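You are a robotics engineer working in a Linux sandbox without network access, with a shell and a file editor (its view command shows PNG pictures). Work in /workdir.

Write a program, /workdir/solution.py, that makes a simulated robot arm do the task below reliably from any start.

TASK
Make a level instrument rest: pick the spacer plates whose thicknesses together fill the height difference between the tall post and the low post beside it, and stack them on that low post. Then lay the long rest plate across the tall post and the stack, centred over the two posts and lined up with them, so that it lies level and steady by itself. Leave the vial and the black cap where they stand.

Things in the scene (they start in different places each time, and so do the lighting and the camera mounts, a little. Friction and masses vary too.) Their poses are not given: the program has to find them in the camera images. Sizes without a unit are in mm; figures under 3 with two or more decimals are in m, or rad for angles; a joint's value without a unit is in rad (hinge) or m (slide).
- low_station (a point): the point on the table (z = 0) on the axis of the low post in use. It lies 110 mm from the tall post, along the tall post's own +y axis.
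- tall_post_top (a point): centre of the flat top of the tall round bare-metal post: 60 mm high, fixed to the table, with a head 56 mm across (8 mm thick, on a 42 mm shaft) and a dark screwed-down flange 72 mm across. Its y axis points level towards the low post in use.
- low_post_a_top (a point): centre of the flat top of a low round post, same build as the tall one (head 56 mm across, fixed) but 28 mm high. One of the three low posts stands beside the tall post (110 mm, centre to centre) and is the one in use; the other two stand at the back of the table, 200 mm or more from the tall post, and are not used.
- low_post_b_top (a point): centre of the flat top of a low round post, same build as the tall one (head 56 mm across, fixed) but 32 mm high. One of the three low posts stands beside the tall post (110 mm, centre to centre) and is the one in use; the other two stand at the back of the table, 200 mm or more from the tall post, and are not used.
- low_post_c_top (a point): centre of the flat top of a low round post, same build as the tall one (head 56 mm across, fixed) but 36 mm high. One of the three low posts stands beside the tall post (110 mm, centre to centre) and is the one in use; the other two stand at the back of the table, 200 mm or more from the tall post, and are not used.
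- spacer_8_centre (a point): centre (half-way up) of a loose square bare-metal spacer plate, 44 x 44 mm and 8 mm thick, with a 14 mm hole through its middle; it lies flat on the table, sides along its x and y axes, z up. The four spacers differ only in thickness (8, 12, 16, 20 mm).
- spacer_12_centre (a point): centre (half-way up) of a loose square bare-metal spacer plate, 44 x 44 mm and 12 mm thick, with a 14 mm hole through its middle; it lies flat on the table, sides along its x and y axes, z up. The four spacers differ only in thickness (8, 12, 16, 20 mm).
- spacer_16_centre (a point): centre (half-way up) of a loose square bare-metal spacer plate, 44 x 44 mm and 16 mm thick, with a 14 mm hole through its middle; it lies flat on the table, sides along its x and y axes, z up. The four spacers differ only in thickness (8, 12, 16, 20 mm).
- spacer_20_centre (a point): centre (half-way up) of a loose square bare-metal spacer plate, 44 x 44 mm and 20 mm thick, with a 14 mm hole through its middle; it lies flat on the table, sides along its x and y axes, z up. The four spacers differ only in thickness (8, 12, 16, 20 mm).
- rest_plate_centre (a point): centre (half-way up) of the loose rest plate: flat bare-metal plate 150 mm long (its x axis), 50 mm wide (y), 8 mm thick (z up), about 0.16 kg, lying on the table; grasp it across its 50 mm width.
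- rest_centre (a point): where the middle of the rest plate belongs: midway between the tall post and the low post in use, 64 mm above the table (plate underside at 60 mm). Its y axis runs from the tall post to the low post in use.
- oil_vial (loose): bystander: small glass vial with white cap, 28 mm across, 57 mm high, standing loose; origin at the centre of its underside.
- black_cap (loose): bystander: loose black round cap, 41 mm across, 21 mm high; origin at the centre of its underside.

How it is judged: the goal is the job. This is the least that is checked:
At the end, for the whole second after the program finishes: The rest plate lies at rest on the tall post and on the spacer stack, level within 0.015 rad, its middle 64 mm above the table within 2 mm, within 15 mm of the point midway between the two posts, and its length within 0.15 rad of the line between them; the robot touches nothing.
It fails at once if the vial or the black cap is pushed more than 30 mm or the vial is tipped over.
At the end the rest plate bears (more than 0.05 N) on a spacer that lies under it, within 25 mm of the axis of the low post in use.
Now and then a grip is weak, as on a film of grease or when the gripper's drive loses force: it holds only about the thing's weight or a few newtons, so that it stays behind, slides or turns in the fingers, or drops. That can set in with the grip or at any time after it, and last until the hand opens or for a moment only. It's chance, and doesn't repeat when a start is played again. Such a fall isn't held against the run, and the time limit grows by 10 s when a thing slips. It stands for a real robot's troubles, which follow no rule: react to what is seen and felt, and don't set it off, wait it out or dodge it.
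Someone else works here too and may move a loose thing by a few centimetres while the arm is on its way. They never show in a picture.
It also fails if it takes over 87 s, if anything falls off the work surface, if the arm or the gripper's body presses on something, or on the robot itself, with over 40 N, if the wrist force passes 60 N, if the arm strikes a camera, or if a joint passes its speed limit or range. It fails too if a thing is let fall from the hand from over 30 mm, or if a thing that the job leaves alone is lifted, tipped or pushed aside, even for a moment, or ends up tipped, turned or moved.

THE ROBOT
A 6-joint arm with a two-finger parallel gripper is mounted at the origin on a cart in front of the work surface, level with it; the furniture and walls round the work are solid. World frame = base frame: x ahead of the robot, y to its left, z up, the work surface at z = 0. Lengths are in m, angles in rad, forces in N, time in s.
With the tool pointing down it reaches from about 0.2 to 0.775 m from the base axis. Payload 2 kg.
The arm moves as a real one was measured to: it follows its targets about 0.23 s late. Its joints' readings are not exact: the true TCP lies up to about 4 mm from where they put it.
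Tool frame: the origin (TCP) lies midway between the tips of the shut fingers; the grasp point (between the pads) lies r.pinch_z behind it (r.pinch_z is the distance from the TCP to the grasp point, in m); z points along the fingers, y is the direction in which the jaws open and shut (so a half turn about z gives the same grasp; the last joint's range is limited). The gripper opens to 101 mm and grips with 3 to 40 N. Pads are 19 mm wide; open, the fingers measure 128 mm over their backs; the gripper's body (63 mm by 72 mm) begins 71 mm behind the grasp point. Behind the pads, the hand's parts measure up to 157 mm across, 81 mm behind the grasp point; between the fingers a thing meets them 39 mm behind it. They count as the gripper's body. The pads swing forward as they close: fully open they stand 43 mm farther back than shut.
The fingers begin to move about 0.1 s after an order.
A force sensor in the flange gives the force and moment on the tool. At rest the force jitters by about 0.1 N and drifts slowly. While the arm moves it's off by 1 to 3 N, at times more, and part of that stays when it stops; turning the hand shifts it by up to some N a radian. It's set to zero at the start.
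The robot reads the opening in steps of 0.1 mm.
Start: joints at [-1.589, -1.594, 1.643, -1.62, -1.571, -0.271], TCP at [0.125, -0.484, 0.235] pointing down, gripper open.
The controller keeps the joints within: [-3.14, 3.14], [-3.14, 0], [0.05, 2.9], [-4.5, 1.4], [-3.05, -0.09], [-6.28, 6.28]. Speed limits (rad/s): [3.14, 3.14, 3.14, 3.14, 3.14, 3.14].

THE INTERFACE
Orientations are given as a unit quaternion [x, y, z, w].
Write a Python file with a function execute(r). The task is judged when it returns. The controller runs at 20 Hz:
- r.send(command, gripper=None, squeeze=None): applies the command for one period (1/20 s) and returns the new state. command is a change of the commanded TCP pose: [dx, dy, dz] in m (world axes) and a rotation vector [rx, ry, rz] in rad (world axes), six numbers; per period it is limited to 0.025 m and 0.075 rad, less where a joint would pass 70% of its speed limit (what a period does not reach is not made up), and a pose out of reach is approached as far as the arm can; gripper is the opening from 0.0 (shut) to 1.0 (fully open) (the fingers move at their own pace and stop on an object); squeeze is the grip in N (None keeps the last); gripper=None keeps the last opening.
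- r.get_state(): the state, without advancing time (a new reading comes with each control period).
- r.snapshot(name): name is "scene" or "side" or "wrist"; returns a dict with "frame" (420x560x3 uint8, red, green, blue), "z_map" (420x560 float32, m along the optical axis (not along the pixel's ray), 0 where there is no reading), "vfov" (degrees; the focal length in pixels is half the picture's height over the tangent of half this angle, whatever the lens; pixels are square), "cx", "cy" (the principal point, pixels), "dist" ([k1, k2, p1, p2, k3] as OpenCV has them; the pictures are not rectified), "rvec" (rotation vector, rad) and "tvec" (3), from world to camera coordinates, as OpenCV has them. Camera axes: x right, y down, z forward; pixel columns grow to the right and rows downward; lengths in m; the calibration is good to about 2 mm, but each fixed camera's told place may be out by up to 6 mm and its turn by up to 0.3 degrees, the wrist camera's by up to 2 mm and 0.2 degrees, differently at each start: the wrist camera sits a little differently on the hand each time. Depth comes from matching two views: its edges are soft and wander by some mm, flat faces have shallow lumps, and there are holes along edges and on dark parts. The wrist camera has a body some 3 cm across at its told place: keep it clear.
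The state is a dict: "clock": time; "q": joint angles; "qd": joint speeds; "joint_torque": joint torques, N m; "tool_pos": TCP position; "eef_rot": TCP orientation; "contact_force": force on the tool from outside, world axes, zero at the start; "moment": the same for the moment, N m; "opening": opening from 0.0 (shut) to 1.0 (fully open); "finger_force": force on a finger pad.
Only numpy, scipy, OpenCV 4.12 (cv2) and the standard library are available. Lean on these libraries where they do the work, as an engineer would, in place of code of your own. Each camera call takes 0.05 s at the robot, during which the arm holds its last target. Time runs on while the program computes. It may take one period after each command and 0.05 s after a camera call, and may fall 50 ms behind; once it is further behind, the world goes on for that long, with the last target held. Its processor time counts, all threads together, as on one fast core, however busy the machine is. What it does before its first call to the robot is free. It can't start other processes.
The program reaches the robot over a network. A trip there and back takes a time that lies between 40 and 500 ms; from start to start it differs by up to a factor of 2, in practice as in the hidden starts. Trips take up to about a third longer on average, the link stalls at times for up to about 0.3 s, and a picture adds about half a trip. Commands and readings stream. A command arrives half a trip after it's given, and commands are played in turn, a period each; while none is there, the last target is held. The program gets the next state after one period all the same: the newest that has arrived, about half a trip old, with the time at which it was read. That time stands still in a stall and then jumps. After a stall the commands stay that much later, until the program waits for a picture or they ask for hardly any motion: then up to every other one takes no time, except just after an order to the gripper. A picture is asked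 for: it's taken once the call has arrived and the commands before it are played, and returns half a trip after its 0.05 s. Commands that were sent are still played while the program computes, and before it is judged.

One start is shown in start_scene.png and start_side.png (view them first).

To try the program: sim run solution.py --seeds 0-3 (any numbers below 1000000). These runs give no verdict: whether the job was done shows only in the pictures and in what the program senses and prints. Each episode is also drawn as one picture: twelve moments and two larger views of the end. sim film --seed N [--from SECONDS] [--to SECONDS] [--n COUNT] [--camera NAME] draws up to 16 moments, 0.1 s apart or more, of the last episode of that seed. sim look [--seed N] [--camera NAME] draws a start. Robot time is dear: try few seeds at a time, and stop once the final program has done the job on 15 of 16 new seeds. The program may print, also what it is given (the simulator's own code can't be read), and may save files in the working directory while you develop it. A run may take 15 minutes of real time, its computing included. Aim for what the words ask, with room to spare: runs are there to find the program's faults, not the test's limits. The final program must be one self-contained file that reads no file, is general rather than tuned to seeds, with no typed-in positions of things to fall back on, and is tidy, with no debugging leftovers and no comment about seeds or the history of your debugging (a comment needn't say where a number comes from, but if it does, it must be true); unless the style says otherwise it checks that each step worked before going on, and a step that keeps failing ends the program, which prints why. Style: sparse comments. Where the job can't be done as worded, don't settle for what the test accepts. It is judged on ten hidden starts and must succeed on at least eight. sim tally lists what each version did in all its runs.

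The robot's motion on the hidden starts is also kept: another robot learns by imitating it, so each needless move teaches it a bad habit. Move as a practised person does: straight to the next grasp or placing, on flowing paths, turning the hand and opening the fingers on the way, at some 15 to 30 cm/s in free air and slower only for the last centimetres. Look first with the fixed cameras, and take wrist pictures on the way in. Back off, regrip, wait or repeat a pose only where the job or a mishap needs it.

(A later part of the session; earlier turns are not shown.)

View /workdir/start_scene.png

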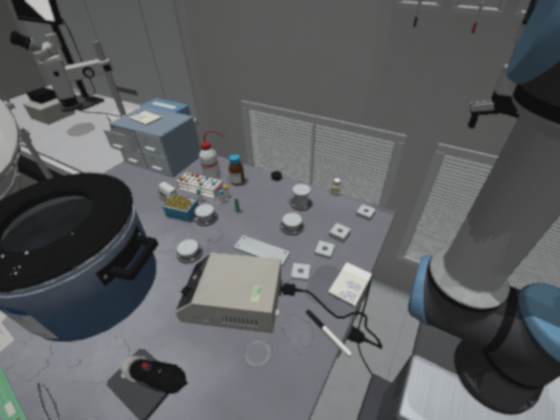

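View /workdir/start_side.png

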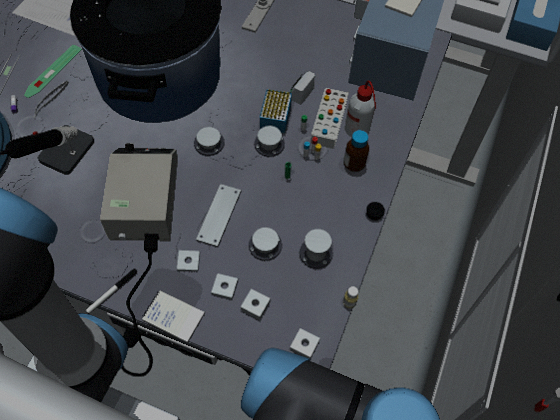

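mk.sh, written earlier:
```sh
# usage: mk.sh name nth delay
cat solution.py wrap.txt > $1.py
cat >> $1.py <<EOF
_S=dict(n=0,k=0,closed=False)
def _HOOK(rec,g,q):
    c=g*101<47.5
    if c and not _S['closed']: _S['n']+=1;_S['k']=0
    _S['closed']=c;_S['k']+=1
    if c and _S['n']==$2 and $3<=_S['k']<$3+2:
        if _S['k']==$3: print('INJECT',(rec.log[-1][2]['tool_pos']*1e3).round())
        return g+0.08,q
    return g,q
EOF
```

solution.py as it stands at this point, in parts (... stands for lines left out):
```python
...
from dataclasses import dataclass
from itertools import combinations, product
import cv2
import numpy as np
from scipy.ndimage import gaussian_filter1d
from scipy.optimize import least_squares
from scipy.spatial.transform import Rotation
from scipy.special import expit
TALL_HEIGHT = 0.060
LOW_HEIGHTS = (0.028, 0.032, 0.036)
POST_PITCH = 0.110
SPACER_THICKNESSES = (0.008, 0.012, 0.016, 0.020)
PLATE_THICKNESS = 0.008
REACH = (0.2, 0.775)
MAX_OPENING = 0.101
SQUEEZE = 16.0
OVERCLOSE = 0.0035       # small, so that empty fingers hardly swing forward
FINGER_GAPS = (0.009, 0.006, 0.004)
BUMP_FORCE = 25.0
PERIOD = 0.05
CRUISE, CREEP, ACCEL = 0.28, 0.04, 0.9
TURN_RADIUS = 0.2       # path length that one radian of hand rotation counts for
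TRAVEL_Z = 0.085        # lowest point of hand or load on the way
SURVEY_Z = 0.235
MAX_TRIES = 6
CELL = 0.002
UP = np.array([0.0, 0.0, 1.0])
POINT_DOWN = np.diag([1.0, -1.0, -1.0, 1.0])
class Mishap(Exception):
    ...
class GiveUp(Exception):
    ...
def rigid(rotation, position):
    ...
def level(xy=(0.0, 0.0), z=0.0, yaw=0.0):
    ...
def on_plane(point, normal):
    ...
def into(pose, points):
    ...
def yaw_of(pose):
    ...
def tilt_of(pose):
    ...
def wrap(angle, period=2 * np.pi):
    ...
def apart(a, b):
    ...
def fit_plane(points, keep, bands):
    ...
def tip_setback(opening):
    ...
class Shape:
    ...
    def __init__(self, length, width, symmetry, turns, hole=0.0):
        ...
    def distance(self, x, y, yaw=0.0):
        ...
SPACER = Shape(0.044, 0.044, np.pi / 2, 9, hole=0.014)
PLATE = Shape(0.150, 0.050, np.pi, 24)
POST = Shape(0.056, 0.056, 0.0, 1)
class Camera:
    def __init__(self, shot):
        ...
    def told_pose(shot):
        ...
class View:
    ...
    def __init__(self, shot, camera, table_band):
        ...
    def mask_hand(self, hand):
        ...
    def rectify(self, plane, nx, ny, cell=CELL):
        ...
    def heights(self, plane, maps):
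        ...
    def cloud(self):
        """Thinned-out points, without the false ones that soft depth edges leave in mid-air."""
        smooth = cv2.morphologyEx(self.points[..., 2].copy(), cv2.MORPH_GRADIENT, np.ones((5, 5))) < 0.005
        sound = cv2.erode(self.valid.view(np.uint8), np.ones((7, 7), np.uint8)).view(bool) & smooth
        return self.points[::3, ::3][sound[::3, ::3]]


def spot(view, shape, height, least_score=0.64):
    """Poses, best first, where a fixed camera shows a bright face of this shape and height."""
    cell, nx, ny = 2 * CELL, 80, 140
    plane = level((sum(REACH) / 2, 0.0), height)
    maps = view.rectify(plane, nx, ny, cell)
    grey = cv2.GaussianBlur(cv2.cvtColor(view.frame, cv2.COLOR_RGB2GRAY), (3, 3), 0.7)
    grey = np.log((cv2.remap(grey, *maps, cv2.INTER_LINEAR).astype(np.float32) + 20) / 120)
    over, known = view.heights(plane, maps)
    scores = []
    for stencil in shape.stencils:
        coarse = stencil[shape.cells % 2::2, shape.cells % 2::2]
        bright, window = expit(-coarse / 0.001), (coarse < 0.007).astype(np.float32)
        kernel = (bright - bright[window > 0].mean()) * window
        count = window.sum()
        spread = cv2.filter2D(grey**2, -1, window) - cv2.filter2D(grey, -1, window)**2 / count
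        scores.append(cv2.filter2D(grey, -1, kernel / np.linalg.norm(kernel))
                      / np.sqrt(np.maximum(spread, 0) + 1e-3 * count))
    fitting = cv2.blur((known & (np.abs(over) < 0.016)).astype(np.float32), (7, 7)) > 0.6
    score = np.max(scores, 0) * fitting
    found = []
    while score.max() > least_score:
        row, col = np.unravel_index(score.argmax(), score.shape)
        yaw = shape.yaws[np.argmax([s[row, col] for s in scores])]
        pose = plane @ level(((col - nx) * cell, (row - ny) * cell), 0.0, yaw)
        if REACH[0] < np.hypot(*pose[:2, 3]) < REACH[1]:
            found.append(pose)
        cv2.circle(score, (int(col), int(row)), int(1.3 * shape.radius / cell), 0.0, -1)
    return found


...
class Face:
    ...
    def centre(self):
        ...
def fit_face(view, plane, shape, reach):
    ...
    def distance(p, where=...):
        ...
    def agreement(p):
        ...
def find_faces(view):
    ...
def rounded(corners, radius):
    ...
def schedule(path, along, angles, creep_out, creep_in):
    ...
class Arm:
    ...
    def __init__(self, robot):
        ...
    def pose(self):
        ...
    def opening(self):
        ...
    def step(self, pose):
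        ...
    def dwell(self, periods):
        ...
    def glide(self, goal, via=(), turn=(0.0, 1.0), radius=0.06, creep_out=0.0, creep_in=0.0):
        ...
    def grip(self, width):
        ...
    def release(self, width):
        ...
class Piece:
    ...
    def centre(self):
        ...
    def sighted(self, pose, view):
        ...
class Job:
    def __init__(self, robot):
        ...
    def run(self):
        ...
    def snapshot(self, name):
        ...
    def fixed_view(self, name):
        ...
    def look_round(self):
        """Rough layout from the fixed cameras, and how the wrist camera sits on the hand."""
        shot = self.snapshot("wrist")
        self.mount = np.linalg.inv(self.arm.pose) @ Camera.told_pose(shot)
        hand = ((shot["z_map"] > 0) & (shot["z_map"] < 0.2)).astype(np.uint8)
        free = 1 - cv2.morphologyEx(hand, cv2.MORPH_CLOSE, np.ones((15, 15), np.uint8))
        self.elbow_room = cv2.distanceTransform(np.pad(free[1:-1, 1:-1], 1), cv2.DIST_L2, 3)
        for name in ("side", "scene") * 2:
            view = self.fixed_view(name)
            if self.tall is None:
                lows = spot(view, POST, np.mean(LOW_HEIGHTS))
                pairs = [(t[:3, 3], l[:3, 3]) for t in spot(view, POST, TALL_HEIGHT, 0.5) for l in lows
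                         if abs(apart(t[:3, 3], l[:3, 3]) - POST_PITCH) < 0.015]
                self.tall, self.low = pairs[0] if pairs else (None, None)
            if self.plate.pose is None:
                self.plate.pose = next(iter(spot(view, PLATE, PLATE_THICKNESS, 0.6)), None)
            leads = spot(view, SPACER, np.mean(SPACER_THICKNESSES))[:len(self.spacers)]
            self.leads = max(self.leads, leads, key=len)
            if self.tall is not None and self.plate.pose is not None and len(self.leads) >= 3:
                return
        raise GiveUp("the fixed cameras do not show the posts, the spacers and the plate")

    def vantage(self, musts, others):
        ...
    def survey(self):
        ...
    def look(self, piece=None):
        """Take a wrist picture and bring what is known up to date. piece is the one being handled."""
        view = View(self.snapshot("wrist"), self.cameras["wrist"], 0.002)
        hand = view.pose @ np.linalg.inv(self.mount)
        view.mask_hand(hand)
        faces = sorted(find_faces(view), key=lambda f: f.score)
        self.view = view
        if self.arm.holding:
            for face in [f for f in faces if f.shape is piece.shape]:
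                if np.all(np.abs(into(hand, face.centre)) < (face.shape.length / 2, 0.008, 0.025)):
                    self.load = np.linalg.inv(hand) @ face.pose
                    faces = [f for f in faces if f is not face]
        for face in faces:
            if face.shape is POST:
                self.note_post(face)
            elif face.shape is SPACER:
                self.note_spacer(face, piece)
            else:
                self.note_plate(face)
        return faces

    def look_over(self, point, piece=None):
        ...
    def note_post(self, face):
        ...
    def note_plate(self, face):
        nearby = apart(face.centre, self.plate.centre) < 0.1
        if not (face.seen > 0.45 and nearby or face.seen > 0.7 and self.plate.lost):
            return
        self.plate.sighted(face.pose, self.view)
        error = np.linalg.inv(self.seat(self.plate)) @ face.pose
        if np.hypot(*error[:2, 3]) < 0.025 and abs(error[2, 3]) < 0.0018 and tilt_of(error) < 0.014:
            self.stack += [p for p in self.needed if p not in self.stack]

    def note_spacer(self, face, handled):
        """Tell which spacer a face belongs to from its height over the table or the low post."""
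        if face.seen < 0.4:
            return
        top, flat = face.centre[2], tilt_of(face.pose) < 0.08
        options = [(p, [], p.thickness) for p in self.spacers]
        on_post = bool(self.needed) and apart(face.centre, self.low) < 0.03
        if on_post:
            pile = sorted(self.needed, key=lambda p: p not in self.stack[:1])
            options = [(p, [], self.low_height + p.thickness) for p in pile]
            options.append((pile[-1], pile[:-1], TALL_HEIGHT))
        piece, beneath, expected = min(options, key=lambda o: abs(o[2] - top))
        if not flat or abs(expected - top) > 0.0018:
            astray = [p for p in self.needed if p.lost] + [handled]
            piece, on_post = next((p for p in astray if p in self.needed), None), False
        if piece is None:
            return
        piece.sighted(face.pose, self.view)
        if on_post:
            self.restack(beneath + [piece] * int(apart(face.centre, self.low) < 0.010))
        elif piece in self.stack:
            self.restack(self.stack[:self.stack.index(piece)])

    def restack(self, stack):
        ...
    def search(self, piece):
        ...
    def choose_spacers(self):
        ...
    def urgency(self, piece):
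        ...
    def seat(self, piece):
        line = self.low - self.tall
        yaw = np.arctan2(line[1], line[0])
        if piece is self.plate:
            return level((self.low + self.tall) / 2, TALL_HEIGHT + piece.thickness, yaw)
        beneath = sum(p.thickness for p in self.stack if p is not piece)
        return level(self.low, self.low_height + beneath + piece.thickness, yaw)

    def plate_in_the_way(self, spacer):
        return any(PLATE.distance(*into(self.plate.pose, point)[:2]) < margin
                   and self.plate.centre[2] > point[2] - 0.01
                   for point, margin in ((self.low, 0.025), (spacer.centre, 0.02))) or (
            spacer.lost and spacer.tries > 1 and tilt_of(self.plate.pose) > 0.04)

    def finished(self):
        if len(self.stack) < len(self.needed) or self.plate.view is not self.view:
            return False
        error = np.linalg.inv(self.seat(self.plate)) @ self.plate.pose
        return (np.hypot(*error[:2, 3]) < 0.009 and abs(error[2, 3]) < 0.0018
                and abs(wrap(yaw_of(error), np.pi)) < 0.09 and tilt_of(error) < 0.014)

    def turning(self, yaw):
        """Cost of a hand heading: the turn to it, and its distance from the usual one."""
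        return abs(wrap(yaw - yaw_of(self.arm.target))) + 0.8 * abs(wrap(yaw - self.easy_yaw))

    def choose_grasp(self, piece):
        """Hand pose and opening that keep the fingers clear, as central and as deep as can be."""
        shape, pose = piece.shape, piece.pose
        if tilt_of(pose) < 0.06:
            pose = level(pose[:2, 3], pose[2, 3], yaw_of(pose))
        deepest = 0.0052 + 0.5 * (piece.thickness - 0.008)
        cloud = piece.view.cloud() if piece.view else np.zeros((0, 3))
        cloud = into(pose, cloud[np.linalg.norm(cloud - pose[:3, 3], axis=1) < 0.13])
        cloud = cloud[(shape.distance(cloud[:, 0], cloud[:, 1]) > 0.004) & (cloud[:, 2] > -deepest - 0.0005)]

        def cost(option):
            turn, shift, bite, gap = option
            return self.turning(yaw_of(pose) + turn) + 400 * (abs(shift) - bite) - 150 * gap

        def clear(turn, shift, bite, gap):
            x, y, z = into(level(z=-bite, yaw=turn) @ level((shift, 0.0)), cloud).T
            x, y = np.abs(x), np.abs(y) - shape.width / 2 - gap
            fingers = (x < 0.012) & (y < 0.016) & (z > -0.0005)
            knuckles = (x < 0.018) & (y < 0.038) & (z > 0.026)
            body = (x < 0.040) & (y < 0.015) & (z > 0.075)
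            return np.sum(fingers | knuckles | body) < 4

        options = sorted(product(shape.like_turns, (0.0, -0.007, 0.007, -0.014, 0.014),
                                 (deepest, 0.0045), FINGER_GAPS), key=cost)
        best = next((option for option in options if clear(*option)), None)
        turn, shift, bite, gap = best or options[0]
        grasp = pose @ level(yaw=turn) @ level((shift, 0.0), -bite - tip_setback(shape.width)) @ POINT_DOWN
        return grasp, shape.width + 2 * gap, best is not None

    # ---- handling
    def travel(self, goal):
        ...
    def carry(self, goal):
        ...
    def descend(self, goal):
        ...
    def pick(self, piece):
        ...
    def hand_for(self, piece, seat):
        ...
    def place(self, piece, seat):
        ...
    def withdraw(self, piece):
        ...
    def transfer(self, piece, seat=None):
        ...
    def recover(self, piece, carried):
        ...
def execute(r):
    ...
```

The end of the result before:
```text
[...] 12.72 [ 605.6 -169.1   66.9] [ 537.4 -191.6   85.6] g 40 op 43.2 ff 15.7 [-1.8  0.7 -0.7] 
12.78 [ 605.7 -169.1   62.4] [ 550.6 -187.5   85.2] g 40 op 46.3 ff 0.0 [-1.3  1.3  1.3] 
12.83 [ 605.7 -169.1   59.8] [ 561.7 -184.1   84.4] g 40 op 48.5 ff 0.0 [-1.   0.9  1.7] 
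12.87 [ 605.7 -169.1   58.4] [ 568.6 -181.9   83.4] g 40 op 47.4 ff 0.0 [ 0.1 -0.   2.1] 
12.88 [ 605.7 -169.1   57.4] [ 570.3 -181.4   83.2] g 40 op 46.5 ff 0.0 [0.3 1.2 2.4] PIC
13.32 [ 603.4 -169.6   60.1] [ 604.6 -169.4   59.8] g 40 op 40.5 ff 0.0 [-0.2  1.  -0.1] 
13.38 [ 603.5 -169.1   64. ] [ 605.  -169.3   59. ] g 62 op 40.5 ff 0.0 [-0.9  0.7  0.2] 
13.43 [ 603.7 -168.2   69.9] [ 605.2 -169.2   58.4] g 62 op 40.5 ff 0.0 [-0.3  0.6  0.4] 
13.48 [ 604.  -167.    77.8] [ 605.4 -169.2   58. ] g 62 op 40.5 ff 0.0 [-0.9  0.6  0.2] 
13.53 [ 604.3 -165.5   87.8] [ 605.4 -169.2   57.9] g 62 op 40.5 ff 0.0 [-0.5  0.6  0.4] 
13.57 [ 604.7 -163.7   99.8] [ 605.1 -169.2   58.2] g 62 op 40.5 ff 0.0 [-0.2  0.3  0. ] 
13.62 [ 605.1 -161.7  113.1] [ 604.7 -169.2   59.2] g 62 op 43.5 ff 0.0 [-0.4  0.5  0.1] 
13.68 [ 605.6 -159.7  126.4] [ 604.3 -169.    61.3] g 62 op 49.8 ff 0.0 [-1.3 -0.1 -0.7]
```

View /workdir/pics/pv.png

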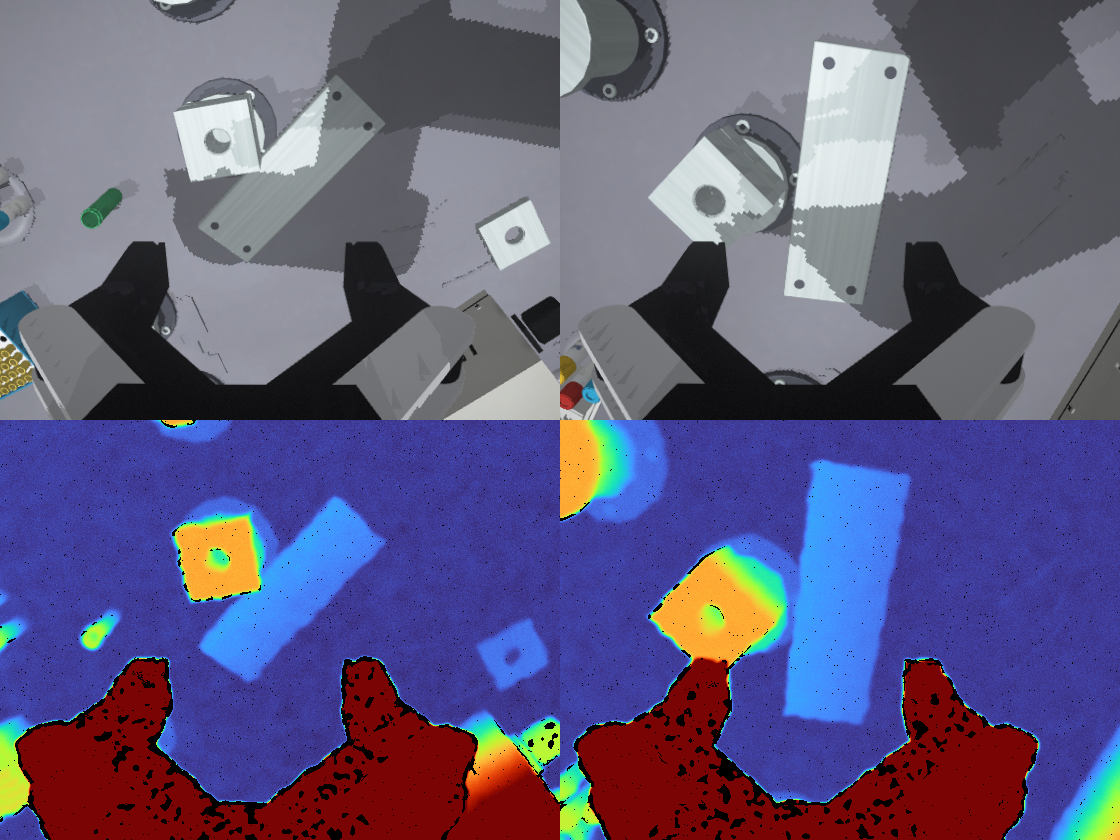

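```bash
cd /workdir; python3 - <<'E'
s=open('solution.py').read()
def rep(a,b):
    global s
    assert s.count(a)==1,a
    s=s.replace(a,b)
rep("""        options = sorted(product(shape.like_turns, (0.0, -0.007, 0.007, -0.014, 0.014),
                                 (deepest, 0.0045), FINGER_GAPS), key=cost)
""","""        shifts = np.linspace(-1, 1, 9) * max(shape.length / 2 - 0.013, 0.016)
        options = sorted(product(shape.like_turns, shifts, (deepest, 0.0045), FINGER_GAPS), key=cost)
""")
rep("""        error = np.linalg.inv(self.seat(self.plate)) @ face.pose
        if np.hypot(*error[:2, 3]) < 0.025 and abs(error[2, 3]) < 0.0018 and tilt_of(error) < 0.014:
            self.stack += [p for p in self.needed if p not in self.stack]
""","""        if self.plate_level() and PLATE.distance(*into(face.pose, self.low)[:2]) < 0:
            self.restack(self.stack + [p for p in self.needed if p not in self.stack])
""")
a=s.index("    def plate_in_the_way(");b=s.index("    def turning(")
s=s[:a]+'''    def plate_in_the_way(self, spacer):
        """Whether a dropped plate lies over the low post or the spacer, or may be hiding it."""
        def covers(point):
            return (PLATE.distance(*into(self.plate.pose, point)[:2]) < 0.02
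                    and self.plate.centre[2] > point[2] - 0.01)

        hiding = spacer.lost and spacer.tries > 1 and tilt_of(self.plate.pose) > 0.04
        return covers(self.low) or covers(spacer.centre) or hiding

    def plate_level(self):
        return (abs(self.plate.centre[2] - PLATE_THICKNESS - TALL_HEIGHT) < 0.0018
                and tilt_of(self.plate.pose) < 0.013)

    def finished(self):
        if len(self.stack) < len(self.needed) or self.plate.view is not self.view:
            return False
        error = np.linalg.inv(self.seat(self.plate)) @ self.plate.pose
        return (self.plate_level() and np.hypot(*error[:2, 3]) < 0.009
                and abs(wrap(yaw_of(error), np.pi)) < 0.09)

'''+s[b:]
rep("""                if np.all(np.abs(into(hand, face.centre)) < (face.shape.length / 2, 0.008, 0.025)):
""","""                x, y, z = into(hand, face.centre)
                if abs(x) < face.shape.length / 2 and abs(y) < 0.008 and -0.028 < z < 0.004:
""")
open('solution.py','w').write(s)
E
bash mk.sh da 3 30; bash mk.sh db 3 35; bash mk.sh dc 2 39; bash mk.sh dd 1 37
(sim run da.py --seeds 13 > a.txt 2>&1 ; sim run db.py --seeds 15 >b.txt 2>&1; sim run dc.py --seeds 12 > c.txt 2>&1; sim run dd.py --seeds 11 > d.txt 2>&1); for f in a b c d; do head -2 $f.txt; sed -n '/INJECT/,$p' $f.txt| cut -c1-230; done
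```

```text
seed 13: ran (30.67 s, 0.42 s of it while the program computed)
  peaks (forces smoothed over 0.04 s; joint_speed as a share of its limit): {'wrist_N': 14.15, 'joint_speed': 0.43}; upsets: ['rest_plate was moved 32 mm at 4.1 s']
    INJECT [587. -81.  51.]
    Trouble with the rest plate: it slipped out of the fingers
    21.5 look rest plate floor 0.6  S(630,-173,60.3 y80 t0.008 s1.00) S(448,-20,8.3 y14 t0.021 s1.00) P(601,-124,11.6 y29 t0.144 s0.93)
    23.0 look rest plate floor 0.7  P(602,-124,11.4 y29 t0.141 s0.94)
    24.2 look rest plate floor 0.6  P(602,-124,11.5 y29 t0.139 s0.98) S(630,-171,60.3 y-7 t0.012 s0.72)
    25.7 grip 49.4 14.8 [-0.8  3.2  5.3] z -0.7
    27.8 look rest plate floor 0.5 LOAD [ 45.6   0.3 -11.1] tilt 0.019 
    29.3 look rest plate floor 0.5  P(621,-228,68.2 y82 t0.001 s0.73) S(448,-21,8.1 y14 t0.015 s0.69)
    Done: the rest plate lies level on the tall post and the 12 mm spacer and 20 mm spacer
    /workdir/logs/5208115628.pkl
seed 13 drawn, picture: /workdir/pics/film_34_13.png
1 run
seed 15: ran (30.17 s, 0.36 s of it while the program computed)
  peaks (forces smoothed over 0.04 s; joint_speed as a share of its limit): {'wrist_N': 14.3, 'joint_speed': 0.49}
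    INJECT [584. -84.  80.]
    Trouble with the rest plate: it slipped out of the fingers
    22.4 look rest plate floor 0.9  S(442,-30,16.1 y11 t0.004 s0.91) P(587,-127,44.8 y118 t0.531 s0.91) S(638,-175,60.5 y74 t0.013 s0.63) O(779,-66,36.6 y0 t0.029 s0.51)
    23.8 look rest plate floor 1.6  O(776,-66,35.9 y0 t0.001 s0.98) P(585,-125,44.1 y118 t0.533 s0.65)
    25.2 grip 49.4 12.4 [-1.2  5.2  6.6] z 34.6
    27.2 look rest plate floor 0.7 LOAD [ -0.9  -2.3 -11.1] tilt 0.008 
    28.8 look rest plate floor 0.7  P(623,-229,68.3 y74 t0.004 s0.99)
    Done: the rest plate lies level on the tall post and the 12 mm spacer and 20 mm spacer
    /workdir/logs/5266734816.pkl
seed 15 drawn, picture: /workdir/pics/film_35_15.png
1 run
seed 12: ran (22.07 s, 0.33 s of it while the program computed)
  peaks (forces smoothed over 0.04 s; joint_speed as a share of its limit): {'wrist_N': 14.15, 'joint_speed': 0.44}
    INJECT [ 551. -187.   85.]
    13.3 look 12 mm spacer floor 2.7 LOAD [ 0.6 -0.7  2.9] tilt 0.007 S(453,-26,8.2 y19 t0.003 s0.67) S(454,-115,16.2 y22 t0.003 s0.60)
    Trouble with the 12 mm spacer: it slipped out of the fingers
    14.4 look 12 mm spacer floor 3.5  S(454,-114,16.1 y20 t0.018 s1.00) S(600,-172,59.7 y79 t0.002 s1.00) S(453,-25,8.2 y19 t0.006 s1.00) P(614,-61,8.1 y8 t0.010 s0.78)
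    15.9 look rest plate floor 2.8  S(598,-170,59.8 y79 t0.004 s0.94) P(613,-60,8.1 y8 t0.004 s0.92)
    17.2 grip 49.3 13.7 [-4.3  3.3  8.3] z -2.0
    19.4 look rest plate floor 2.8 LOAD [ -0.2  -0.4 -11.4] tilt 0.001 S(453,-116,16.1 y20 t0.012 s0.63) S(452,-28,8.2 y19 t0.006 s0.41)
    20.7 look rest plate floor 3.2  S(454,-116,16.2 y18 t0.009 s0.98) P(594,-223,67.7 y78 t0.001 s0.96) S(453,-27,8.1 y21 t0.003 s0.86)
    Done: the rest plate lies level on the tall post and the 20 mm spacer and 12 mm spacer
    /workdir/logs/5300259361.pkl
seed 12 drawn, picture: /workdir/pics/film_36_12.png
1 run
seed 11: ran (21.77 s, 0.32 s of it while the program computed)
  peaks (forces smoothed over 0.04 s; joint_speed as a share of its limit): {'wrist_N': 13.34, 'joint_speed': 0.38}
    INJECT [ 556. -207.   84.]
    6.9 look 16 mm spacer floor 0.0 LOAD [-2.  -0.9  3.9] tilt 0.077 S(460,-41,8.1 y3 t0.014 s0.60)
    Trouble with the 16 mm spacer: it slipped out of the fingers
    7.9 look 16 mm spacer floor 0.6  S(460,-41,7.9 y3 t0.023 s1.00) S(604,-192,52.0 y72 t0.007 s0.99) S(430,-119,20.1 y80 t0.013 s0.67) P(595,-60,8.1 y172 t0.002 s0.61)
    9.2 look 8 mm spacer floor 0.7  S(428,-118,20.1 y80 t0.006 s1.00) S(458,-40,8.1 y3 t0.004 s0.79) P(594,-59,8.2 y171 t0.001 s0.66)
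    10.6 grip 43.4 13.7 [-4.2  1.4  9.6] z -2.4
    12.4 look 8 mm spacer floor 0.1 LOAD [  0.5   0.4 -10.1] tilt 0.002 
    13.7 look 8 mm spacer floor 0.3  S(606,-196,59.9 y75 t0.002 s0.96)
    15.5 look rest plate floor 0.2  P(592,-61,8.1 y171 t0.003 s1.00) S(603,-195,60.0 y74 t0.002 s0.69)
    16.7 grip 49.6 13.2 [-2.   3.9 16.5] z -4.6
    19.1 look rest plate floor 0.2 LOAD [ -0.4   0.1 -11.9] tilt 0.001 
    20.4 look rest plate floor 0.4  P(591,-249,67.9 y74 t0.001 s0.99) S(430,-120,20.1 y78 t0.013 s0.65)
    Done: the rest plate lies level on the tall post and the 16 mm spacer and 8 mm spacer
    /workdir/logs/5334826229.pkl
seed 11 drawn, picture: /workdir/pics/film_37_11.png
1 run
```

```bash
cd /workdir; cat > t3.py <<'E'
import pickle,glob
from solution import *
cv2.setNumThreads(1)
np.set_printoptions(precision=1,suppress=True,linewidth=200)
R=[]
for f in sorted(glob.glob('logs/*.pkl')):
    log,pics=pickle.load(open(f,'rb'));W=[p for n,p,i in pics if n=='wrist'];cam=Camera(W[0]);st=log[0][2]
    mount=np.linalg.inv(rigid(Rotation.from_quat(st['eef_rot']).as_matrix(),st['tool_pos']))@Camera.told_pose(W[0])
    obs=[]
    for k,w in enumerate(W[1:]):
        v=View(w,cam,.002);hand=v.pose@np.linalg.inv(mount);v.mask_hand(hand)
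        n=v.to_robot[:2,2]
        for F in find_faces(v):
            if F.seen>.6 and F.shape is not PLATE and (F.shape is POST or F.centre[2]<.022): obs.append((k,F.shape,F.centre,n,hand[2,3],yaw_of(hand)))
    rows=[]
    for k,sh,c,n,hz,y in obs:
        if k==0:
            for k2,sh2,c2,n2,hz2,y2 in obs:
                if k2>0 and sh2 is sh and apart(c,c2)<.012 and hz2<.13 and abs(wrap(y2+1.57))<.5:
                    rows.append([sh is POST]+[x for piv in (0,1,2) for x in ((c[:2]+n*[0,hz,hz+.173][piv])-(c2[:2]+n2*[0,hz2,hz2+.173][piv]))*1e3])
    if rows: rows=np.array(rows);R.append(rows);print(f,obs[0][3]*1e3,rows.mean(0))
R=np.vstack(R);print(np.sqrt((R**2).mean(0)),abs(R).max(0),R.mean(0)); Q=R[R[:,0]==1];print(np.sqrt((Q**2).mean(0)),abs(Q).max(0),Q.mean(0))
E
python3 t3.py
```

```text
logs/4447766225.pkl [-3.2 -0. ] [ 0.2  0.5  0.4 -0.   0.4  0.   0.4]
logs/4562812735.pkl [-5.5  1.2] [ 0.2  0.2 -0.7 -0.7 -0.5 -0.6 -0.3]
logs/4564642457.pkl [-3.7  0.6] [ 0.  -0.4 -1.  -0.8 -0.9 -0.7 -0.8]
logs/4565753188.pkl [-3.7  0.4] [ 0.1 -0.5 -0.5 -1.  -0.5 -1.  -0.4]
logs/4566435210.pkl [-0.7  1.8] [ 0.1 -1.  -1.3 -1.1 -1.  -1.  -0.9]
logs/4596200842.pkl [-3.7  0.3] [ 0.1 -0.6 -1.1 -1.1 -1.  -1.  -0.9]
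logs/4596288192.pkl [-1.7  1.6] [ 0.3 -0.2 -0.4 -0.4 -0.1 -0.2  0.1]
logs/4890194895.pkl [-4.4  1.6] [ 0.  -0.2  0.2 -0.8  0.5 -0.7  0.5]
logs/4890633516.pkl [-1.4 -0.6] [ 0.  -1.8 -0.7 -1.8 -0.7 -1.6 -0.5]
logs/4893464939.pkl [-1.7  3.4] [ 0.  -0.  -1.4 -0.2 -0.8 -0.1 -0.7]
logs/4894978838.pkl [-0.5  1.1] [ 0.  -2.2 -2.3 -2.2 -2.  -2.1 -1.9]
logs/4963666134.pkl [0.5 0.6] [ 0.  -1.1 -1.8 -1.  -1.7 -0.9 -1.7]
logs/5003400904.pkl [-3.4  0. ] [ 0.  -2.  -1.3 -2.4 -1.3 -2.1 -1.4]
logs/5047745359.pkl [-1.3  3.1] [ 0.  -0.4 -1.2 -0.6 -0.7 -0.6 -0.6]
logs/5102277013.pkl [-4.3  2.3] [ 0.  -0.  -1.5 -0.7 -1.1 -0.7 -1. ]
logs/5208115628.pkl [-1.3  3.1] [ 0.  -0.5 -1.1 -0.7 -0.7 -0.7 -0.7]
logs/5266734816.pkl [-2.5 -2.2] [ 0.  -0.1 -0.1 -0.4 -0.4 -0.3 -0.4]
logs/5300259361.pkl [-3.4  0. ] [ 0.  -1.9 -1.1 -2.3 -1.1 -2.  -1.2]
logs/5334826229.pkl [0.5 0.4] [ 0.  -1.4 -1.9 -1.3 -1.8 -1.2 -1.8]
[0.2 1.7 1.7 1.8 1.6 1.7 1.5] [1.  4.3 4.6 4.1 4.5 3.9 4.3] [ 0.  -1.  -1.2 -1.3 -1.  -1.2 -0.9]
[1.  1.5 0.9 1.7 0.7 1.6 0.6] [1.  2.4 1.5 2.5 1.2 2.3 1.1] [ 1.  -0.8 -0.7 -1.3 -0.5 -1.2 -0.4]
```

```bash
cd /workdir; python3 - <<'E'
s=open('solution.py').read()
def rep(a,b):
    global s
    assert s.count(a)==1,a
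    s=s.replace(a,b)
a=s.index('        for name in ("side", "scene") * 2:');b=s.index('        raise GiveUp("the fixed cameras')
s=s[:a]+'''        for name, enough in (("side", 4), ("scene", 3), ("side", 2), ("scene", 1)):
            view = self.fixed_view(name)
            if self.tall is None:
                talls = [pose[:3, 3] for pose in spot(view, POST, TALL_HEIGHT, 0.5)]
                lows = [pose[:3, 3] for pose in spot(view, POST, np.mean(LOW_HEIGHTS), 0.64)]
                self.tall, self.low = next((pair for pair in product(talls, lows)
                                            if abs(apart(*pair) - POST_PITCH) < 0.015), (None, None))
            if self.plate.pose is None:
                self.plate.pose = next(iter(spot(view, PLATE, PLATE_THICKNESS, 0.6)), None)
            if self.tall is None or self.plate.pose is None:
                continue
            leads = [pose for pose in spot(view, SPACER, np.mean(SPACER_THICKNESSES), 0.64)
                     if apart(pose[:3, 3], self.low) > 0.05
                     and PLATE.distance(*into(self.plate.pose, pose[:3, 3])[:2]) > 0.01]
            self.leads = max(self.leads, leads[:len(self.spacers)], key=len)
            if len(self.leads) >= enough:
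                return
'''+s[b:]
rep("def spot(view, shape, height, least_score=0.64):","def spot(view, shape, height, least_score):")
rep("""        if piece is None:
            return
""","""            if piece is None or any(p.view and apart(p.centre, face.centre) < 0.008 and abs(p.centre[2] - top) < 0.004
                                    for p in self.spacers if p is not piece):
                return
""")
open('solution.py','w').write(s)
E
sed -n '280,$p' solution.py; awk 'length>110' solution.py
```

```text
    top = fit_plane(np.c_[x[inner], y[inner], over[inner]], np.ones(inner.sum(), bool), [0.0015] * 2)
    pose = plane @ top @ level(p[:2] - top[:2, 3], 0.0, p[2])
    return Face(shape, pose, seen, seen * filled * free)


def find_faces(view):
    """Tops of spacers, posts and the plate in a wrist view, level or leaning."""
    points = cv2.pyrDown(view.points)
    valid = cv2.erode(view.valid.view(np.uint8), np.ones((3, 3), np.uint8))[::2, ::2] > 0
    normals = np.cross(cv2.Sobel(points, -1, 1, 0), cv2.Sobel(points, -1, 0, 1)) / 64
    area = np.linalg.norm(normals, axis=2)
    flat = valid & (np.abs(normals[..., 2]) > 0.8 * area) & (points[..., 2] > 0.0045)
    _, labels, stats, _ = cv2.connectedComponentsWithStats(flat.view(np.uint8), connectivity=4)
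    faces = []
    for label in 1 + np.argsort(-stats[1:, cv2.CC_STAT_AREA])[:20]:
        member = labels == label
        patch, size = points[member], area[member].sum()
        if len(patch) < 15 or not 1e-4 < size < 0.011:
            continue
        plane = fit_plane(patch, np.ones(len(patch), bool), [0.002, 0.0015, 0.0015])
        centre = plane[:3, 3]
        if centre[2] > 0.14 or any(abs(into(f.pose, centre)[2]) < 0.003
                                   and apart(f.centre, centre) < 0.022 for f in faces):
            continue
        if size < 4e-4 or tilt_of(plane) < 0.04:
            plane = level(centre, np.median(patch[:, 2]))
        extent = np.linalg.norm(patch - centre, axis=1).max()
        if extent < 0.04:
            options = [(SPACER, 0.02), (POST, 0.02)] if centre[2] > 0.022 else [(SPACER, 0.02)]
        elif size > PLATE.length * PLATE.width:
            options = [(PLATE, 0.05), (SPACER, extent)]
        else:
            options = [(PLATE, 0.05)] if size > 0.0015 else []
        for shape, reach in options:
            face = fit_face(view, plane, shape, reach)
            if face:
                faces.append(face)
    return faces


# ---------------------------------------------------------------- motion

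def rounded(corners, radius):
    """Closely spaced points along a polyline whose corners are rounded off."""
    t = np.linspace(0, 1, 25)[:, None]
    parts = [corners[0]]
    for before, corner, after in zip(corners, corners[1:], corners[2:]):
        a, b = (corner + (end - corner) * min(share, radius / max(np.linalg.norm(end - corner), 1e-6))
                for end, share in ((before, 0.7 if before is corners[0] else 0.5),
                                   (after, 0.7 if after is corners[-1] else 0.5)))
        parts.append((1 - t)**2 * a + 2 * t * (1 - t) * corner + t**2 * b)
    line = np.vstack(parts + [corners[-1]])
    along = np.r_[0, np.cumsum(np.linalg.norm(np.diff(line, axis=0), axis=1) + 1e-9)]
    even = np.linspace(0, along[-1], 200)
    return np.stack([np.interp(even, along, axis) for axis in line.T], 1), even


def schedule(path, along, angles, creep_out, creep_in):
    """Index along the path for each control period, within the speed and acceleration limits."""
    steps = np.hypot(np.diff(along), TURN_RADIUS * np.diff(angles)) + 1e-9
    bend = np.linalg.norm(np.gradient(np.gradient(path, axis=0), axis=0), axis=1) / np.gradient(along)**2
    speed = np.minimum(CRUISE, np.sqrt(1.5 * ACCEL / np.maximum(bend, 1e-3)).clip(0.08))
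    speed[(along < creep_out) | (along[-1] - along < creep_in)] = CREEP
    speed[0], speed[-1] = min(speed[0], 0.06), 0.0 if creep_in else 0.06
    for i, step in enumerate(steps):
        speed[i + 1] = min(speed[i + 1], np.sqrt(speed[i]**2 + 2 * ACCEL * step))
    for i, step in reversed(list(enumerate(steps))):
        speed[i] = min(speed[i], np.sqrt(speed[i + 1]**2 + 2 * ACCEL * step))
    times = np.r_[0, np.cumsum(2 * steps / (speed[1:] + speed[:-1]))]
    ticks = np.linspace(0, times[-1], int(np.ceil(times[-1] / PERIOD)) + 1)[1:]
    return np.interp(ticks, times, np.arange(len(times)))


class Arm:
    """Streams smooth moves and watches the grip and the wrist force meanwhile."""

    def __init__(self, robot):
        self.robot = robot
        self.state = robot.get_state()
        self.target = self.pose
        self.order = MAX_OPENING
        self.holding = None

    @property
    def pose(self):
        return rigid(Rotation.from_quat(self.state["eef_rot"]).as_matrix(), self.state["tool_pos"])

    @property
    def opening(self):
        return self.state["opening"] * MAX_OPENING

    def step(self, pose):
        turn = Rotation.from_matrix(pose[:3, :3] @ self.target[:3, :3].T).as_rotvec()
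        self.state = self.robot.send(np.r_[pose[:3, 3] - self.target[:3, 3], turn],
                                     self.order / MAX_OPENING, SQUEEZE)
        self.target = pose
        if self.holding and self.opening < self.holding - OVERCLOSE * 0.6:
            self.holding = None
            raise Mishap("it slipped out of the fingers")

    def dwell(self, periods):
        for _ in range(periods):
            self.step(self.target)

    def glide(self, goal, via=(), turn=(0.0, 1.0), radius=0.06, creep_out=0.0, creep_in=0.0):
        """Move past the via points to the goal, turning within the given share of the path."""
        start = self.target
        path, along = rounded([start[:3, 3], *via, goal[:3, 3]], radius)
        rotvec = Rotation.from_matrix(goal[:3, :3] @ start[:3, :3].T).as_rotvec()
        share = np.interp(np.linspace(0, 1, len(path)), turn, (0, 1))
        share = gaussian_filter1d(share, 10, mode="nearest")
        share = (share - share[0]) / (share[-1] - share[0])
        indices = schedule(path, along, share * np.linalg.norm(rotvec), creep_out, creep_in)
        samples = [np.interp(indices, np.arange(len(path)), column) for column in (*path.T, share)]
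        for *position, turned in zip(*samples):
            if position[2] < self.target[2, 3] and self.state["contact_force"][2] > BUMP_FORCE:
                raise Mishap("the hand met something on the way down")
            self.step(rigid(Rotation.from_rotvec(turned * rotvec).as_matrix() @ start[:3, :3], position))

    def grip(self, width):
        self.order = width - OVERCLOSE
        deadline = self.state["clock"] + 2.0
        while self.state["finger_force"] < SQUEEZE / 2 and self.state["clock"] < deadline:
            self.dwell(1)
            if self.opening < width + 0.001:
                deadline = min(deadline, self.state["clock"] + 0.15)
        if not width - OVERCLOSE * 0.6 < self.opening < width + 0.003:
            raise Mishap(f"the fingers closed to {self.opening * 1000:.1f} mm")
        if self.state["finger_force"] < SQUEEZE / 2:
            raise Mishap(f"the grip is only {self.state['finger_force']:.1f} N")
        self.holding = width

    def release(self, width):
        self.holding, self.order = None, width + 2 * FINGER_GAPS[0]


# ---------------------------------------------------------------- the job

@dataclass(eq=False)
class Piece:
    name: str
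    shape: Shape
    thickness: float
    pose: np.ndarray = None
    view: View = None       # the wrist view that last showed it
    lost: bool = False
    tries: int = 0

    @property
    def centre(self):
        return self.pose[:3, 3]

    def sighted(self, pose, view):
        self.pose, self.view, self.lost = pose, view, False


class Job:
    def __init__(self, robot):
        self.robot, self.arm = robot, Arm(robot)
        self.cameras = {}
        self.easy_yaw = yaw_of(self.arm.pose)
        self.spacers = [Piece(f"{t * 1000:.0f} mm spacer", SPACER, t) for t in SPACER_THICKNESSES]
        self.plate = Piece("rest plate", PLATE, PLATE_THICKNESS)
        self.tall = self.low = self.low_height = None
        self.leads = []     # where a fixed camera showed spacers
        self.needed, self.stack = [], []
        self.view = None
        self.load = None    # pose of the held piece in the hand

    def run(self):
        self.look_round()
        self.survey()
        self.choose_spacers()
        home = self.plate.pose
        while not self.finished():
            missing = [p for p in self.needed if p not in self.stack]
            piece = min(missing, key=self.urgency, default=self.plate)
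            if missing and (self.plate.lost or self.plate_in_the_way(piece)):
                self.transfer(self.plate, home)
            else:
                self.transfer(piece)
        print("Done: the rest plate lies level on the tall post and the",
              " and ".join(p.name for p in self.stack))

    # ---- looking

    def snapshot(self, name):
        shot = self.robot.snapshot(name)
        if name not in self.cameras:
            self.cameras[name] = Camera(shot)
        return shot

    def fixed_view(self, name):
        return View(self.snapshot(name), self.cameras[name], 0.006)

    def look_round(self):
        """Rough layout from the fixed cameras, and how the wrist camera sits on the hand."""
        shot = self.snapshot("wrist")
        self.mount = np.linalg.inv(self.arm.pose) @ Camera.told_pose(shot)
        hand = ((shot["z_map"] > 0) & (shot["z_map"] < 0.2)).astype(np.uint8)
        free = 1 - cv2.morphologyEx(hand, cv2.MORPH_CLOSE, np.ones((15, 15), np.uint8))
        self.elbow_room = cv2.distanceTransform(np.pad(free[1:-1, 1:-1], 1), cv2.DIST_L2, 3)
        for name, enough in (("side", 4), ("scene", 3), ("side", 2), ("scene", 1)):
            view = self.fixed_view(name)
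            if self.tall is None:
                talls = [pose[:3, 3] for pose in spot(view, POST, TALL_HEIGHT, 0.5)]
                lows = [pose[:3, 3] for pose in spot(view, POST, np.mean(LOW_HEIGHTS), 0.64)]
                self.tall, self.low = next((pair for pair in product(talls, lows)
                                            if abs(apart(*pair) - POST_PITCH) < 0.015), (None, None))
            if self.plate.pose is None:
                self.plate.pose = next(iter(spot(view, PLATE, PLATE_THICKNESS, 0.6)), None)
            if self.tall is None or self.plate.pose is None:
                continue
            leads = [pose for pose in spot(view, SPACER, np.mean(SPACER_THICKNESSES), 0.64)
                     if apart(pose[:3, 3], self.low) > 0.05
                     and PLATE.distance(*into(self.plate.pose, pose[:3, 3])[:2]) > 0.01]
            self.leads = max(self.leads, leads[:len(self.spacers)], key=len)
            if len(self.leads) >= enough:
                return
        raise GiveUp("the fixed cameras do not show the posts, the spacers and the plate")

    def vantage(self, musts, others):
        """Hand pose on the way to the spacers from which the wrist camera sees the most."""
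        here, ahead = self.arm.target, np.mean(others, 0)
        points = np.array(musts + others)
        hands = np.array([level(ahead[:2] + (dx, dy), SURVEY_Z, yaw_of(here) + turn) @ POINT_DOWN
                          for dx in np.linspace(-0.12, 0.12, 13) for dy in np.linspace(-0.2, 0.2, 21)
                          for turn in np.linspace(-0.9, 0.9, 7)])
        cams = hands @ self.mount
        local = np.einsum("hpi,hij->hpj", points - cams[:, None, :3, 3], cams[:, :3, :3])
        camera = self.cameras["wrist"]
        pixels = (local @ camera.matrix.T / local[..., 2:]).astype(int)
        rows, cols = self.elbow_room.shape
        room = self.elbow_room[pixels[..., 1].clip(0, rows - 1), pixels[..., 0].clip(0, cols - 1)]
        hidden = np.clip(1 - room * local[..., 2] / camera.focal / 0.042, 0, 1)
        spacers = np.sort(hidden[:, len(musts):], 1)
        spare = len(others) == len(self.spacers)
        cost = (np.linalg.norm(hands[:, :2, 3] - here[:2, 3], axis=1)
                + np.linalg.norm(hands[:, :2, 3] - ahead[:2], axis=1)
                + 0.05 * np.linalg.norm(hands[:, :2, 0] - here[:2, 0], axis=1)
                + hidden[:, :len(musts)].sum(1) + spacers.sum(1) - 0.95 * spare * spacers[:, -1])
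        return hands[cost.argmin()]

    def survey(self):
        self.arm.glide(self.vantage([self.tall, self.low], [p[:3, 3] for p in self.leads]))
        self.look()
        if self.low_height is None:
            self.look_over((self.tall + self.low) / 2)
        if self.low_height is None:
            raise GiveUp("the wrist camera cannot measure the low post")

    def look(self, piece=None):
        """Take a wrist picture and bring what is known up to date. piece is the one being handled."""
        view = View(self.snapshot("wrist"), self.cameras["wrist"], 0.002)
        hand = view.pose @ np.linalg.inv(self.mount)
        view.mask_hand(hand)
        faces = sorted(find_faces(view), key=lambda f: f.score)
        self.view = view
        if self.arm.holding:
            for face in [f for f in faces if f.shape is piece.shape]:
                x, y, z = into(hand, face.centre)
                if abs(x) < face.shape.length / 2 and abs(y) < 0.008 and -0.028 < z < 0.004:
                    self.load = np.linalg.inv(hand) @ face.pose
                    faces = [f for f in faces if f is not face]
        for face in faces:
            if face.shape is POST:
                self.note_post(face)
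            elif face.shape is SPACER:
                self.note_spacer(face, piece)
            else:
                self.note_plate(face)
        return faces

    def look_over(self, point, piece=None):
        yaw = yaw_of(self.arm.target)
        self.travel(level(point, 0.19, yaw) @ level((-0.02, 0.0)) @ POINT_DOWN)
        self.look(piece)

    def note_post(self, face):
        if face.seen < 0.5:
            return
        height = min(LOW_HEIGHTS, key=lambda h: abs(h - face.centre[2]))
        if apart(face.centre, self.tall) < 0.025 and abs(face.centre[2] - TALL_HEIGHT) < 0.004:
            self.tall = face.centre
        elif apart(face.centre, self.low) < 0.025 and abs(face.centre[2] - height) < 0.0017:
            self.low, self.low_height = face.centre, height

    def note_plate(self, face):
        nearby = apart(face.centre, self.plate.centre) < 0.1
        if not (face.seen > 0.45 and nearby or face.seen > 0.7 and self.plate.lost):
            return
        self.plate.sighted(face.pose, self.view)
        if self.plate_level() and PLATE.distance(*into(face.pose, self.low)[:2]) < 0:
            self.restack(self.stack + [p for p in self.needed if p not in self.stack])

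    def note_spacer(self, face, handled):
        """Tell which spacer a face belongs to from its height over the table or the low post."""
        if face.seen < 0.4:
            return
        top, flat = face.centre[2], tilt_of(face.pose) < 0.08
        options = [(p, [], p.thickness) for p in self.spacers]
        on_post = bool(self.needed) and apart(face.centre, self.low) < 0.03
        if on_post:
            pile = sorted(self.needed, key=lambda p: p not in self.stack[:1])
            options = [(p, [], self.low_height + p.thickness) for p in pile]
            options.append((pile[-1], pile[:-1], TALL_HEIGHT))
        piece, beneath, expected = min(options, key=lambda o: abs(o[2] - top))
        if not flat or abs(expected - top) > 0.0018:
            astray = [p for p in self.needed if p.lost] + [handled]
            piece, on_post = next((p for p in astray if p in self.needed), None), False
            if piece is None or any(p.view and apart(p.centre, face.centre) < 0.008 and abs(p.centre[2] - top) < 0.004
                                    for p in self.spacers if p is not piece):
                return
        piece.sighted(face.pose, self.view)
        if on_post:
            self.restack(beneath + [piece] * int(apart(face.centre, self.low) < 0.010))
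        elif piece in self.stack:
            self.restack(self.stack[:self.stack.index(piece)])

    def restack(self, stack):
        for piece in self.needed:
            if piece in stack:
                piece.lost = False
            elif piece in self.stack and piece.view is not self.view:
                piece.lost = True
        self.stack = stack

    def search(self, piece):
        """Look for a lost piece from higher up, then wherever the fixed cameras show its like."""
        self.look_over(piece.centre, piece)
        others = [p.centre for p in self.spacers if p.view and not p.lost]
        for name in ("side", "scene"):
            if not piece.lost:
                return
            for pose in spot(self.fixed_view(name), piece.shape, piece.thickness, 0.6)[:4]:
                if piece.lost and all(apart(pose[:3, 3], other) > 0.025 for other in others):
                    self.look_over(pose[:3, 3], piece)
        if piece.lost:
            raise Mishap("it is nowhere to be seen")

    # ---- deciding

    def choose_spacers(self):
        gap = TALL_HEIGHT - self.low_height
        pairs = [pair for pair in combinations(self.spacers, 2)
                 if abs(sum(p.thickness for p in pair) - gap) < 0.001]
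        self.needed = list(max(pairs, key=lambda pair: (all(p.view for p in pair), pair[0].thickness)))
        seen = [p.centre for p in self.spacers if p.view]
        unseen = max(self.leads, key=lambda lead: min((apart(lead[:3, 3], c) for c in seen), default=0))
        for piece in self.needed:
            if piece.pose is None:
                piece.pose = level(unseen[:2, 3], piece.thickness, yaw_of(unseen))
        print(f"Low post {self.low_height * 1000:.0f} mm: stacking the",
              " and ".join(p.name for p in self.needed))

    def urgency(self, piece):
        """Lost spacers first, then those lying badly on the post, then by length of the round trip."""
        from_post = apart(piece.centre, self.low)
        return (not piece.lost, -piece.centre[2] * (from_post < 0.05),
                apart(piece.centre, self.arm.target[:3, 3]) - from_post)

    def seat(self, piece):
        line = self.low - self.tall
        yaw = np.arctan2(line[1], line[0])
        if piece is self.plate:
            return level((self.low + self.tall) / 2, TALL_HEIGHT + piece.thickness, yaw)
        beneath = sum(p.thickness for p in self.stack if p is not piece)
        return level(self.low, self.low_height + beneath + piece.thickness, yaw)

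    def plate_in_the_way(self, spacer):
        """Whether a dropped plate lies over the low post or the spacer, or may be hiding it."""
        def covers(point):
            return (PLATE.distance(*into(self.plate.pose, point)[:2]) < 0.02
                    and self.plate.centre[2] > point[2] - 0.01)

        hiding = spacer.lost and spacer.tries > 1 and tilt_of(self.plate.pose) > 0.04
        return covers(self.low) or covers(spacer.centre) or hiding

    def plate_level(self):
        return (abs(self.plate.centre[2] - PLATE_THICKNESS - TALL_HEIGHT) < 0.0018
                and tilt_of(self.plate.pose) < 0.013)

    def finished(self):
        if len(self.stack) < len(self.needed) or self.plate.view is not self.view:
            return False
        error = np.linalg.inv(self.seat(self.plate)) @ self.plate.pose
        return (self.plate_level() and np.hypot(*error[:2, 3]) < 0.009
                and abs(wrap(yaw_of(error), np.pi)) < 0.09)

    def turning(self, yaw):
        """Cost of a hand heading: the turn to it, and its distance from the usual one."""
        return abs(wrap(yaw - yaw_of(self.arm.target))) + 0.8 * abs(wrap(yaw - self.easy_yaw))

    def choose_grasp(self, piece):
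        """Hand pose and opening that keep the fingers clear, as central and as deep as can be."""
        shape, pose = piece.shape, piece.pose
        if tilt_of(pose) < 0.06:
            pose = level(pose[:2, 3], pose[2, 3], yaw_of(pose))
        deepest = 0.0052 + 0.5 * (piece.thickness - 0.008)
        cloud = piece.view.cloud() if piece.view else np.zeros((0, 3))
        cloud = into(pose, cloud[np.linalg.norm(cloud - pose[:3, 3], axis=1) < 0.13])
        cloud = cloud[(shape.distance(cloud[:, 0], cloud[:, 1]) > 0.004) & (cloud[:, 2] > -deepest - 0.0005)]

        def cost(option):
            turn, shift, bite, gap = option
            return self.turning(yaw_of(pose) + turn) + 400 * (abs(shift) - bite) - 150 * gap

        def clear(turn, shift, bite, gap):
            x, y, z = into(level(z=-bite, yaw=turn) @ level((shift, 0.0)), cloud).T
            x, y = np.abs(x), np.abs(y) - shape.width / 2 - gap
            fingers = (x < 0.012) & (y < 0.016) & (z > -0.0005)
            knuckles = (x < 0.018) & (y < 0.038) & (z > 0.026)
            body = (x < 0.040) & (y < 0.015) & (z > 0.075)
            return np.sum(fingers | knuckles | body) < 4

        shifts = np.linspace(-1, 1, 9) * max(shape.length / 2 - 0.013, 0.016)
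        options = sorted(product(shape.like_turns, shifts, (deepest, 0.0045), FINGER_GAPS), key=cost)
        best = next((option for option in options if clear(*option)), None)
        turn, shift, bite, gap = best or options[0]
        grasp = pose @ level(yaw=turn) @ level((shift, 0.0), -bite - tip_setback(shape.width)) @ POINT_DOWN
        return grasp, shape.width + 2 * gap, best is not None

    # ---- handling

    def travel(self, goal):
        """Arch over the things on the table with an empty hand."""
        goal = self.view.to_robot @ goal
        start, end = self.arm.target[:3, 3], goal[:3, 3]
        distance = apart(start, end)
        via = []
        if distance > 0.03 and start[2] < TRAVEL_Z - 0.015:
            via.append(np.r_[start[:2], TRAVEL_Z])
        if distance > 0.08 and end[2] < TRAVEL_Z - 0.005:
            via.append(np.r_[end[:2] + (start - end)[:2] * 0.03 / distance, TRAVEL_Z])
        rise = max(TRAVEL_Z - 0.02 - start[2], 0.0)
        self.arm.glide(goal, via, (min(rise / (rise + distance + 0.03), 0.6), 1.0))

    def carry(self, goal):
        """Lift the load straight out, arch over and come straight down."""
        goal = self.view.to_robot @ goal
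        start, end = self.arm.target[:3, 3], goal[:3, 3]
        distance = apart(start, end)
        height = max(TRAVEL_Z if distance > 0.04 else 0.0, start[2] + 0.03, end[2] + 0.028)
        rise, drop = height - start[2], height - end[2]
        length = rise + distance + drop
        self.arm.glide(goal, [np.r_[start[:2], height], np.r_[end[:2], height]],
                       (0.85 * rise / length, 1 - 0.5 * drop / length), creep_out=0.004, creep_in=0.004)

    def descend(self, goal):
        goal = self.view.to_robot @ goal
        drop = self.arm.target[2, 3] - goal[2, 3]
        aside = apart(self.arm.target[:3, 3], goal[:3, 3])
        corner = goal[:3, 3] - min(0.7 + 6 * aside, 1.0) * drop * goal[:3, 2]
        self.arm.glide(goal, [corner], (0.0, 0.5), abs(drop) / 2, creep_in=0.010)

    def pick(self, piece):
        """Grip a piece; False if the picture on the way in shows it to be in place already."""
        for _ in range(3):
            planned, self.arm.order, _ = self.choose_grasp(piece)
            back = (self.arm.target - planned)[:2, 3]
            self.travel(level(0.015 * back / max(np.linalg.norm(back), 0.1), 0.062) @ planned)
            self.look(piece)
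            if piece in self.stack or self.finished():
                return False
            if piece.view is not self.view:
                piece.lost = True
                raise Mishap("it is not where it was last seen")
            grasp, self.arm.order, clear = self.choose_grasp(piece)
            if not clear:
                raise Mishap("there is no room for the fingers")
            if apart(grasp[:3, 3], planned[:3, 3]) < 0.045 and np.trace(grasp[:3, :3].T @ planned[:3, :3]) > 2.7:
                self.descend(grasp)
                self.arm.dwell(3)
                self.arm.grip(piece.shape.width)
                self.load = np.linalg.inv(grasp) @ piece.pose
                return True
        raise Mishap("it does not stay put")

    def hand_for(self, piece, seat):
        """Hand pose that puts the held piece on its seat."""
        load = self.load
        if tilt_of(load) * piece.shape.length < 0.002:
            load = level(load[:2, 3], load[2, 3], yaw_of(load)) @ POINT_DOWN
        hands = [seat @ level(yaw=turn) @ np.linalg.inv(load) for turn in piece.shape.like_turns]
        return min(hands, key=lambda hand: self.turning(yaw_of(hand)))

    def place(self, piece, seat):
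        # The last picture is taken one bite above the seat. A piece dropped before then is not
        # rammed by the fingertips, and one dropped after it stays between them.
        bite = -self.load[2, 3] - tip_setback(piece.shape.width)
        self.carry(level(z=bite - 0.0003) @ self.hand_for(piece, seat))
        self.look(piece)
        self.descend(level(z=0.0001) @ self.hand_for(piece, seat))
        self.arm.dwell(4)
        self.arm.release(piece.shape.width)
        self.arm.dwell(2)
        piece.pose, piece.view, piece.lost = seat, None, True
        self.withdraw(piece)
        self.look(piece)

    def withdraw(self, piece):
        """Rise until the piece is in full view, already leaning towards the next one."""
        here = self.arm.target
        waiting = [p for p in self.needed + [self.plate] if p is not piece and p not in self.stack]
        if piece is self.plate:
            self.arm.glide(level(z=0.10) @ here)
        else:
            ahead = (waiting[0].centre - here[:3, 3])[:2]
            goal = level(0.025 * ahead / max(np.linalg.norm(ahead), 0.025), 0.05) @ here
            self.arm.glide(goal, [here[:3, 3] + 0.045 * UP])

    def transfer(self, piece, seat=None):
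        """One try at getting a piece to its seat, or at finding it if it is lost."""
        if piece.tries >= MAX_TRIES:
            raise GiveUp(f"the {piece.name} is not in place after {MAX_TRIES} tries")
        carried = False
        try:
            if piece.lost:
                self.search(piece)
            elif self.pick(piece):
                carried = True
                self.place(piece, self.seat(piece) if seat is None else seat)
                piece.tries += 1
        except Mishap as mishap:
            print(f"Trouble with the {piece.name}: {mishap}")
            piece.tries += 1
            self.recover(piece, carried)

    def recover(self, piece, carried):
        hand = self.arm.pose
        self.arm.release(piece.shape.width)
        if carried:
            piece.pose, piece.view = level(hand[:2, 3], piece.thickness, yaw_of(hand)), None
            piece.lost = apart(piece.centre, self.low) < piece.shape.radius + 0.06 and hand[2, 3] > 0.025
            if piece is self.plate and piece.lost:
                self.restack(self.stack[:1])
        if self.arm.target[2, 3] < min(hand[2, 3], TRAVEL_Z):
            self.arm.step(level(z=min(hand[2, 3] - self.arm.target[2, 3], 0.02)) @ self.arm.target)


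def execute(r):
    cv2.setNumThreads(1)
    try:
        Job(r).run()
    except GiveUp as reason:
        print("Giving up:", reason)
            if piece is None or any(p.view and apart(p.centre, face.centre) < 0.008 and abs(p.centre[2] - top) < 0.004
            if apart(grasp[:3, 3], planned[:3, 3]) < 0.045 and np.trace(grasp[:3, :3].T @ planned[:3, :3]) > 2.7:
```

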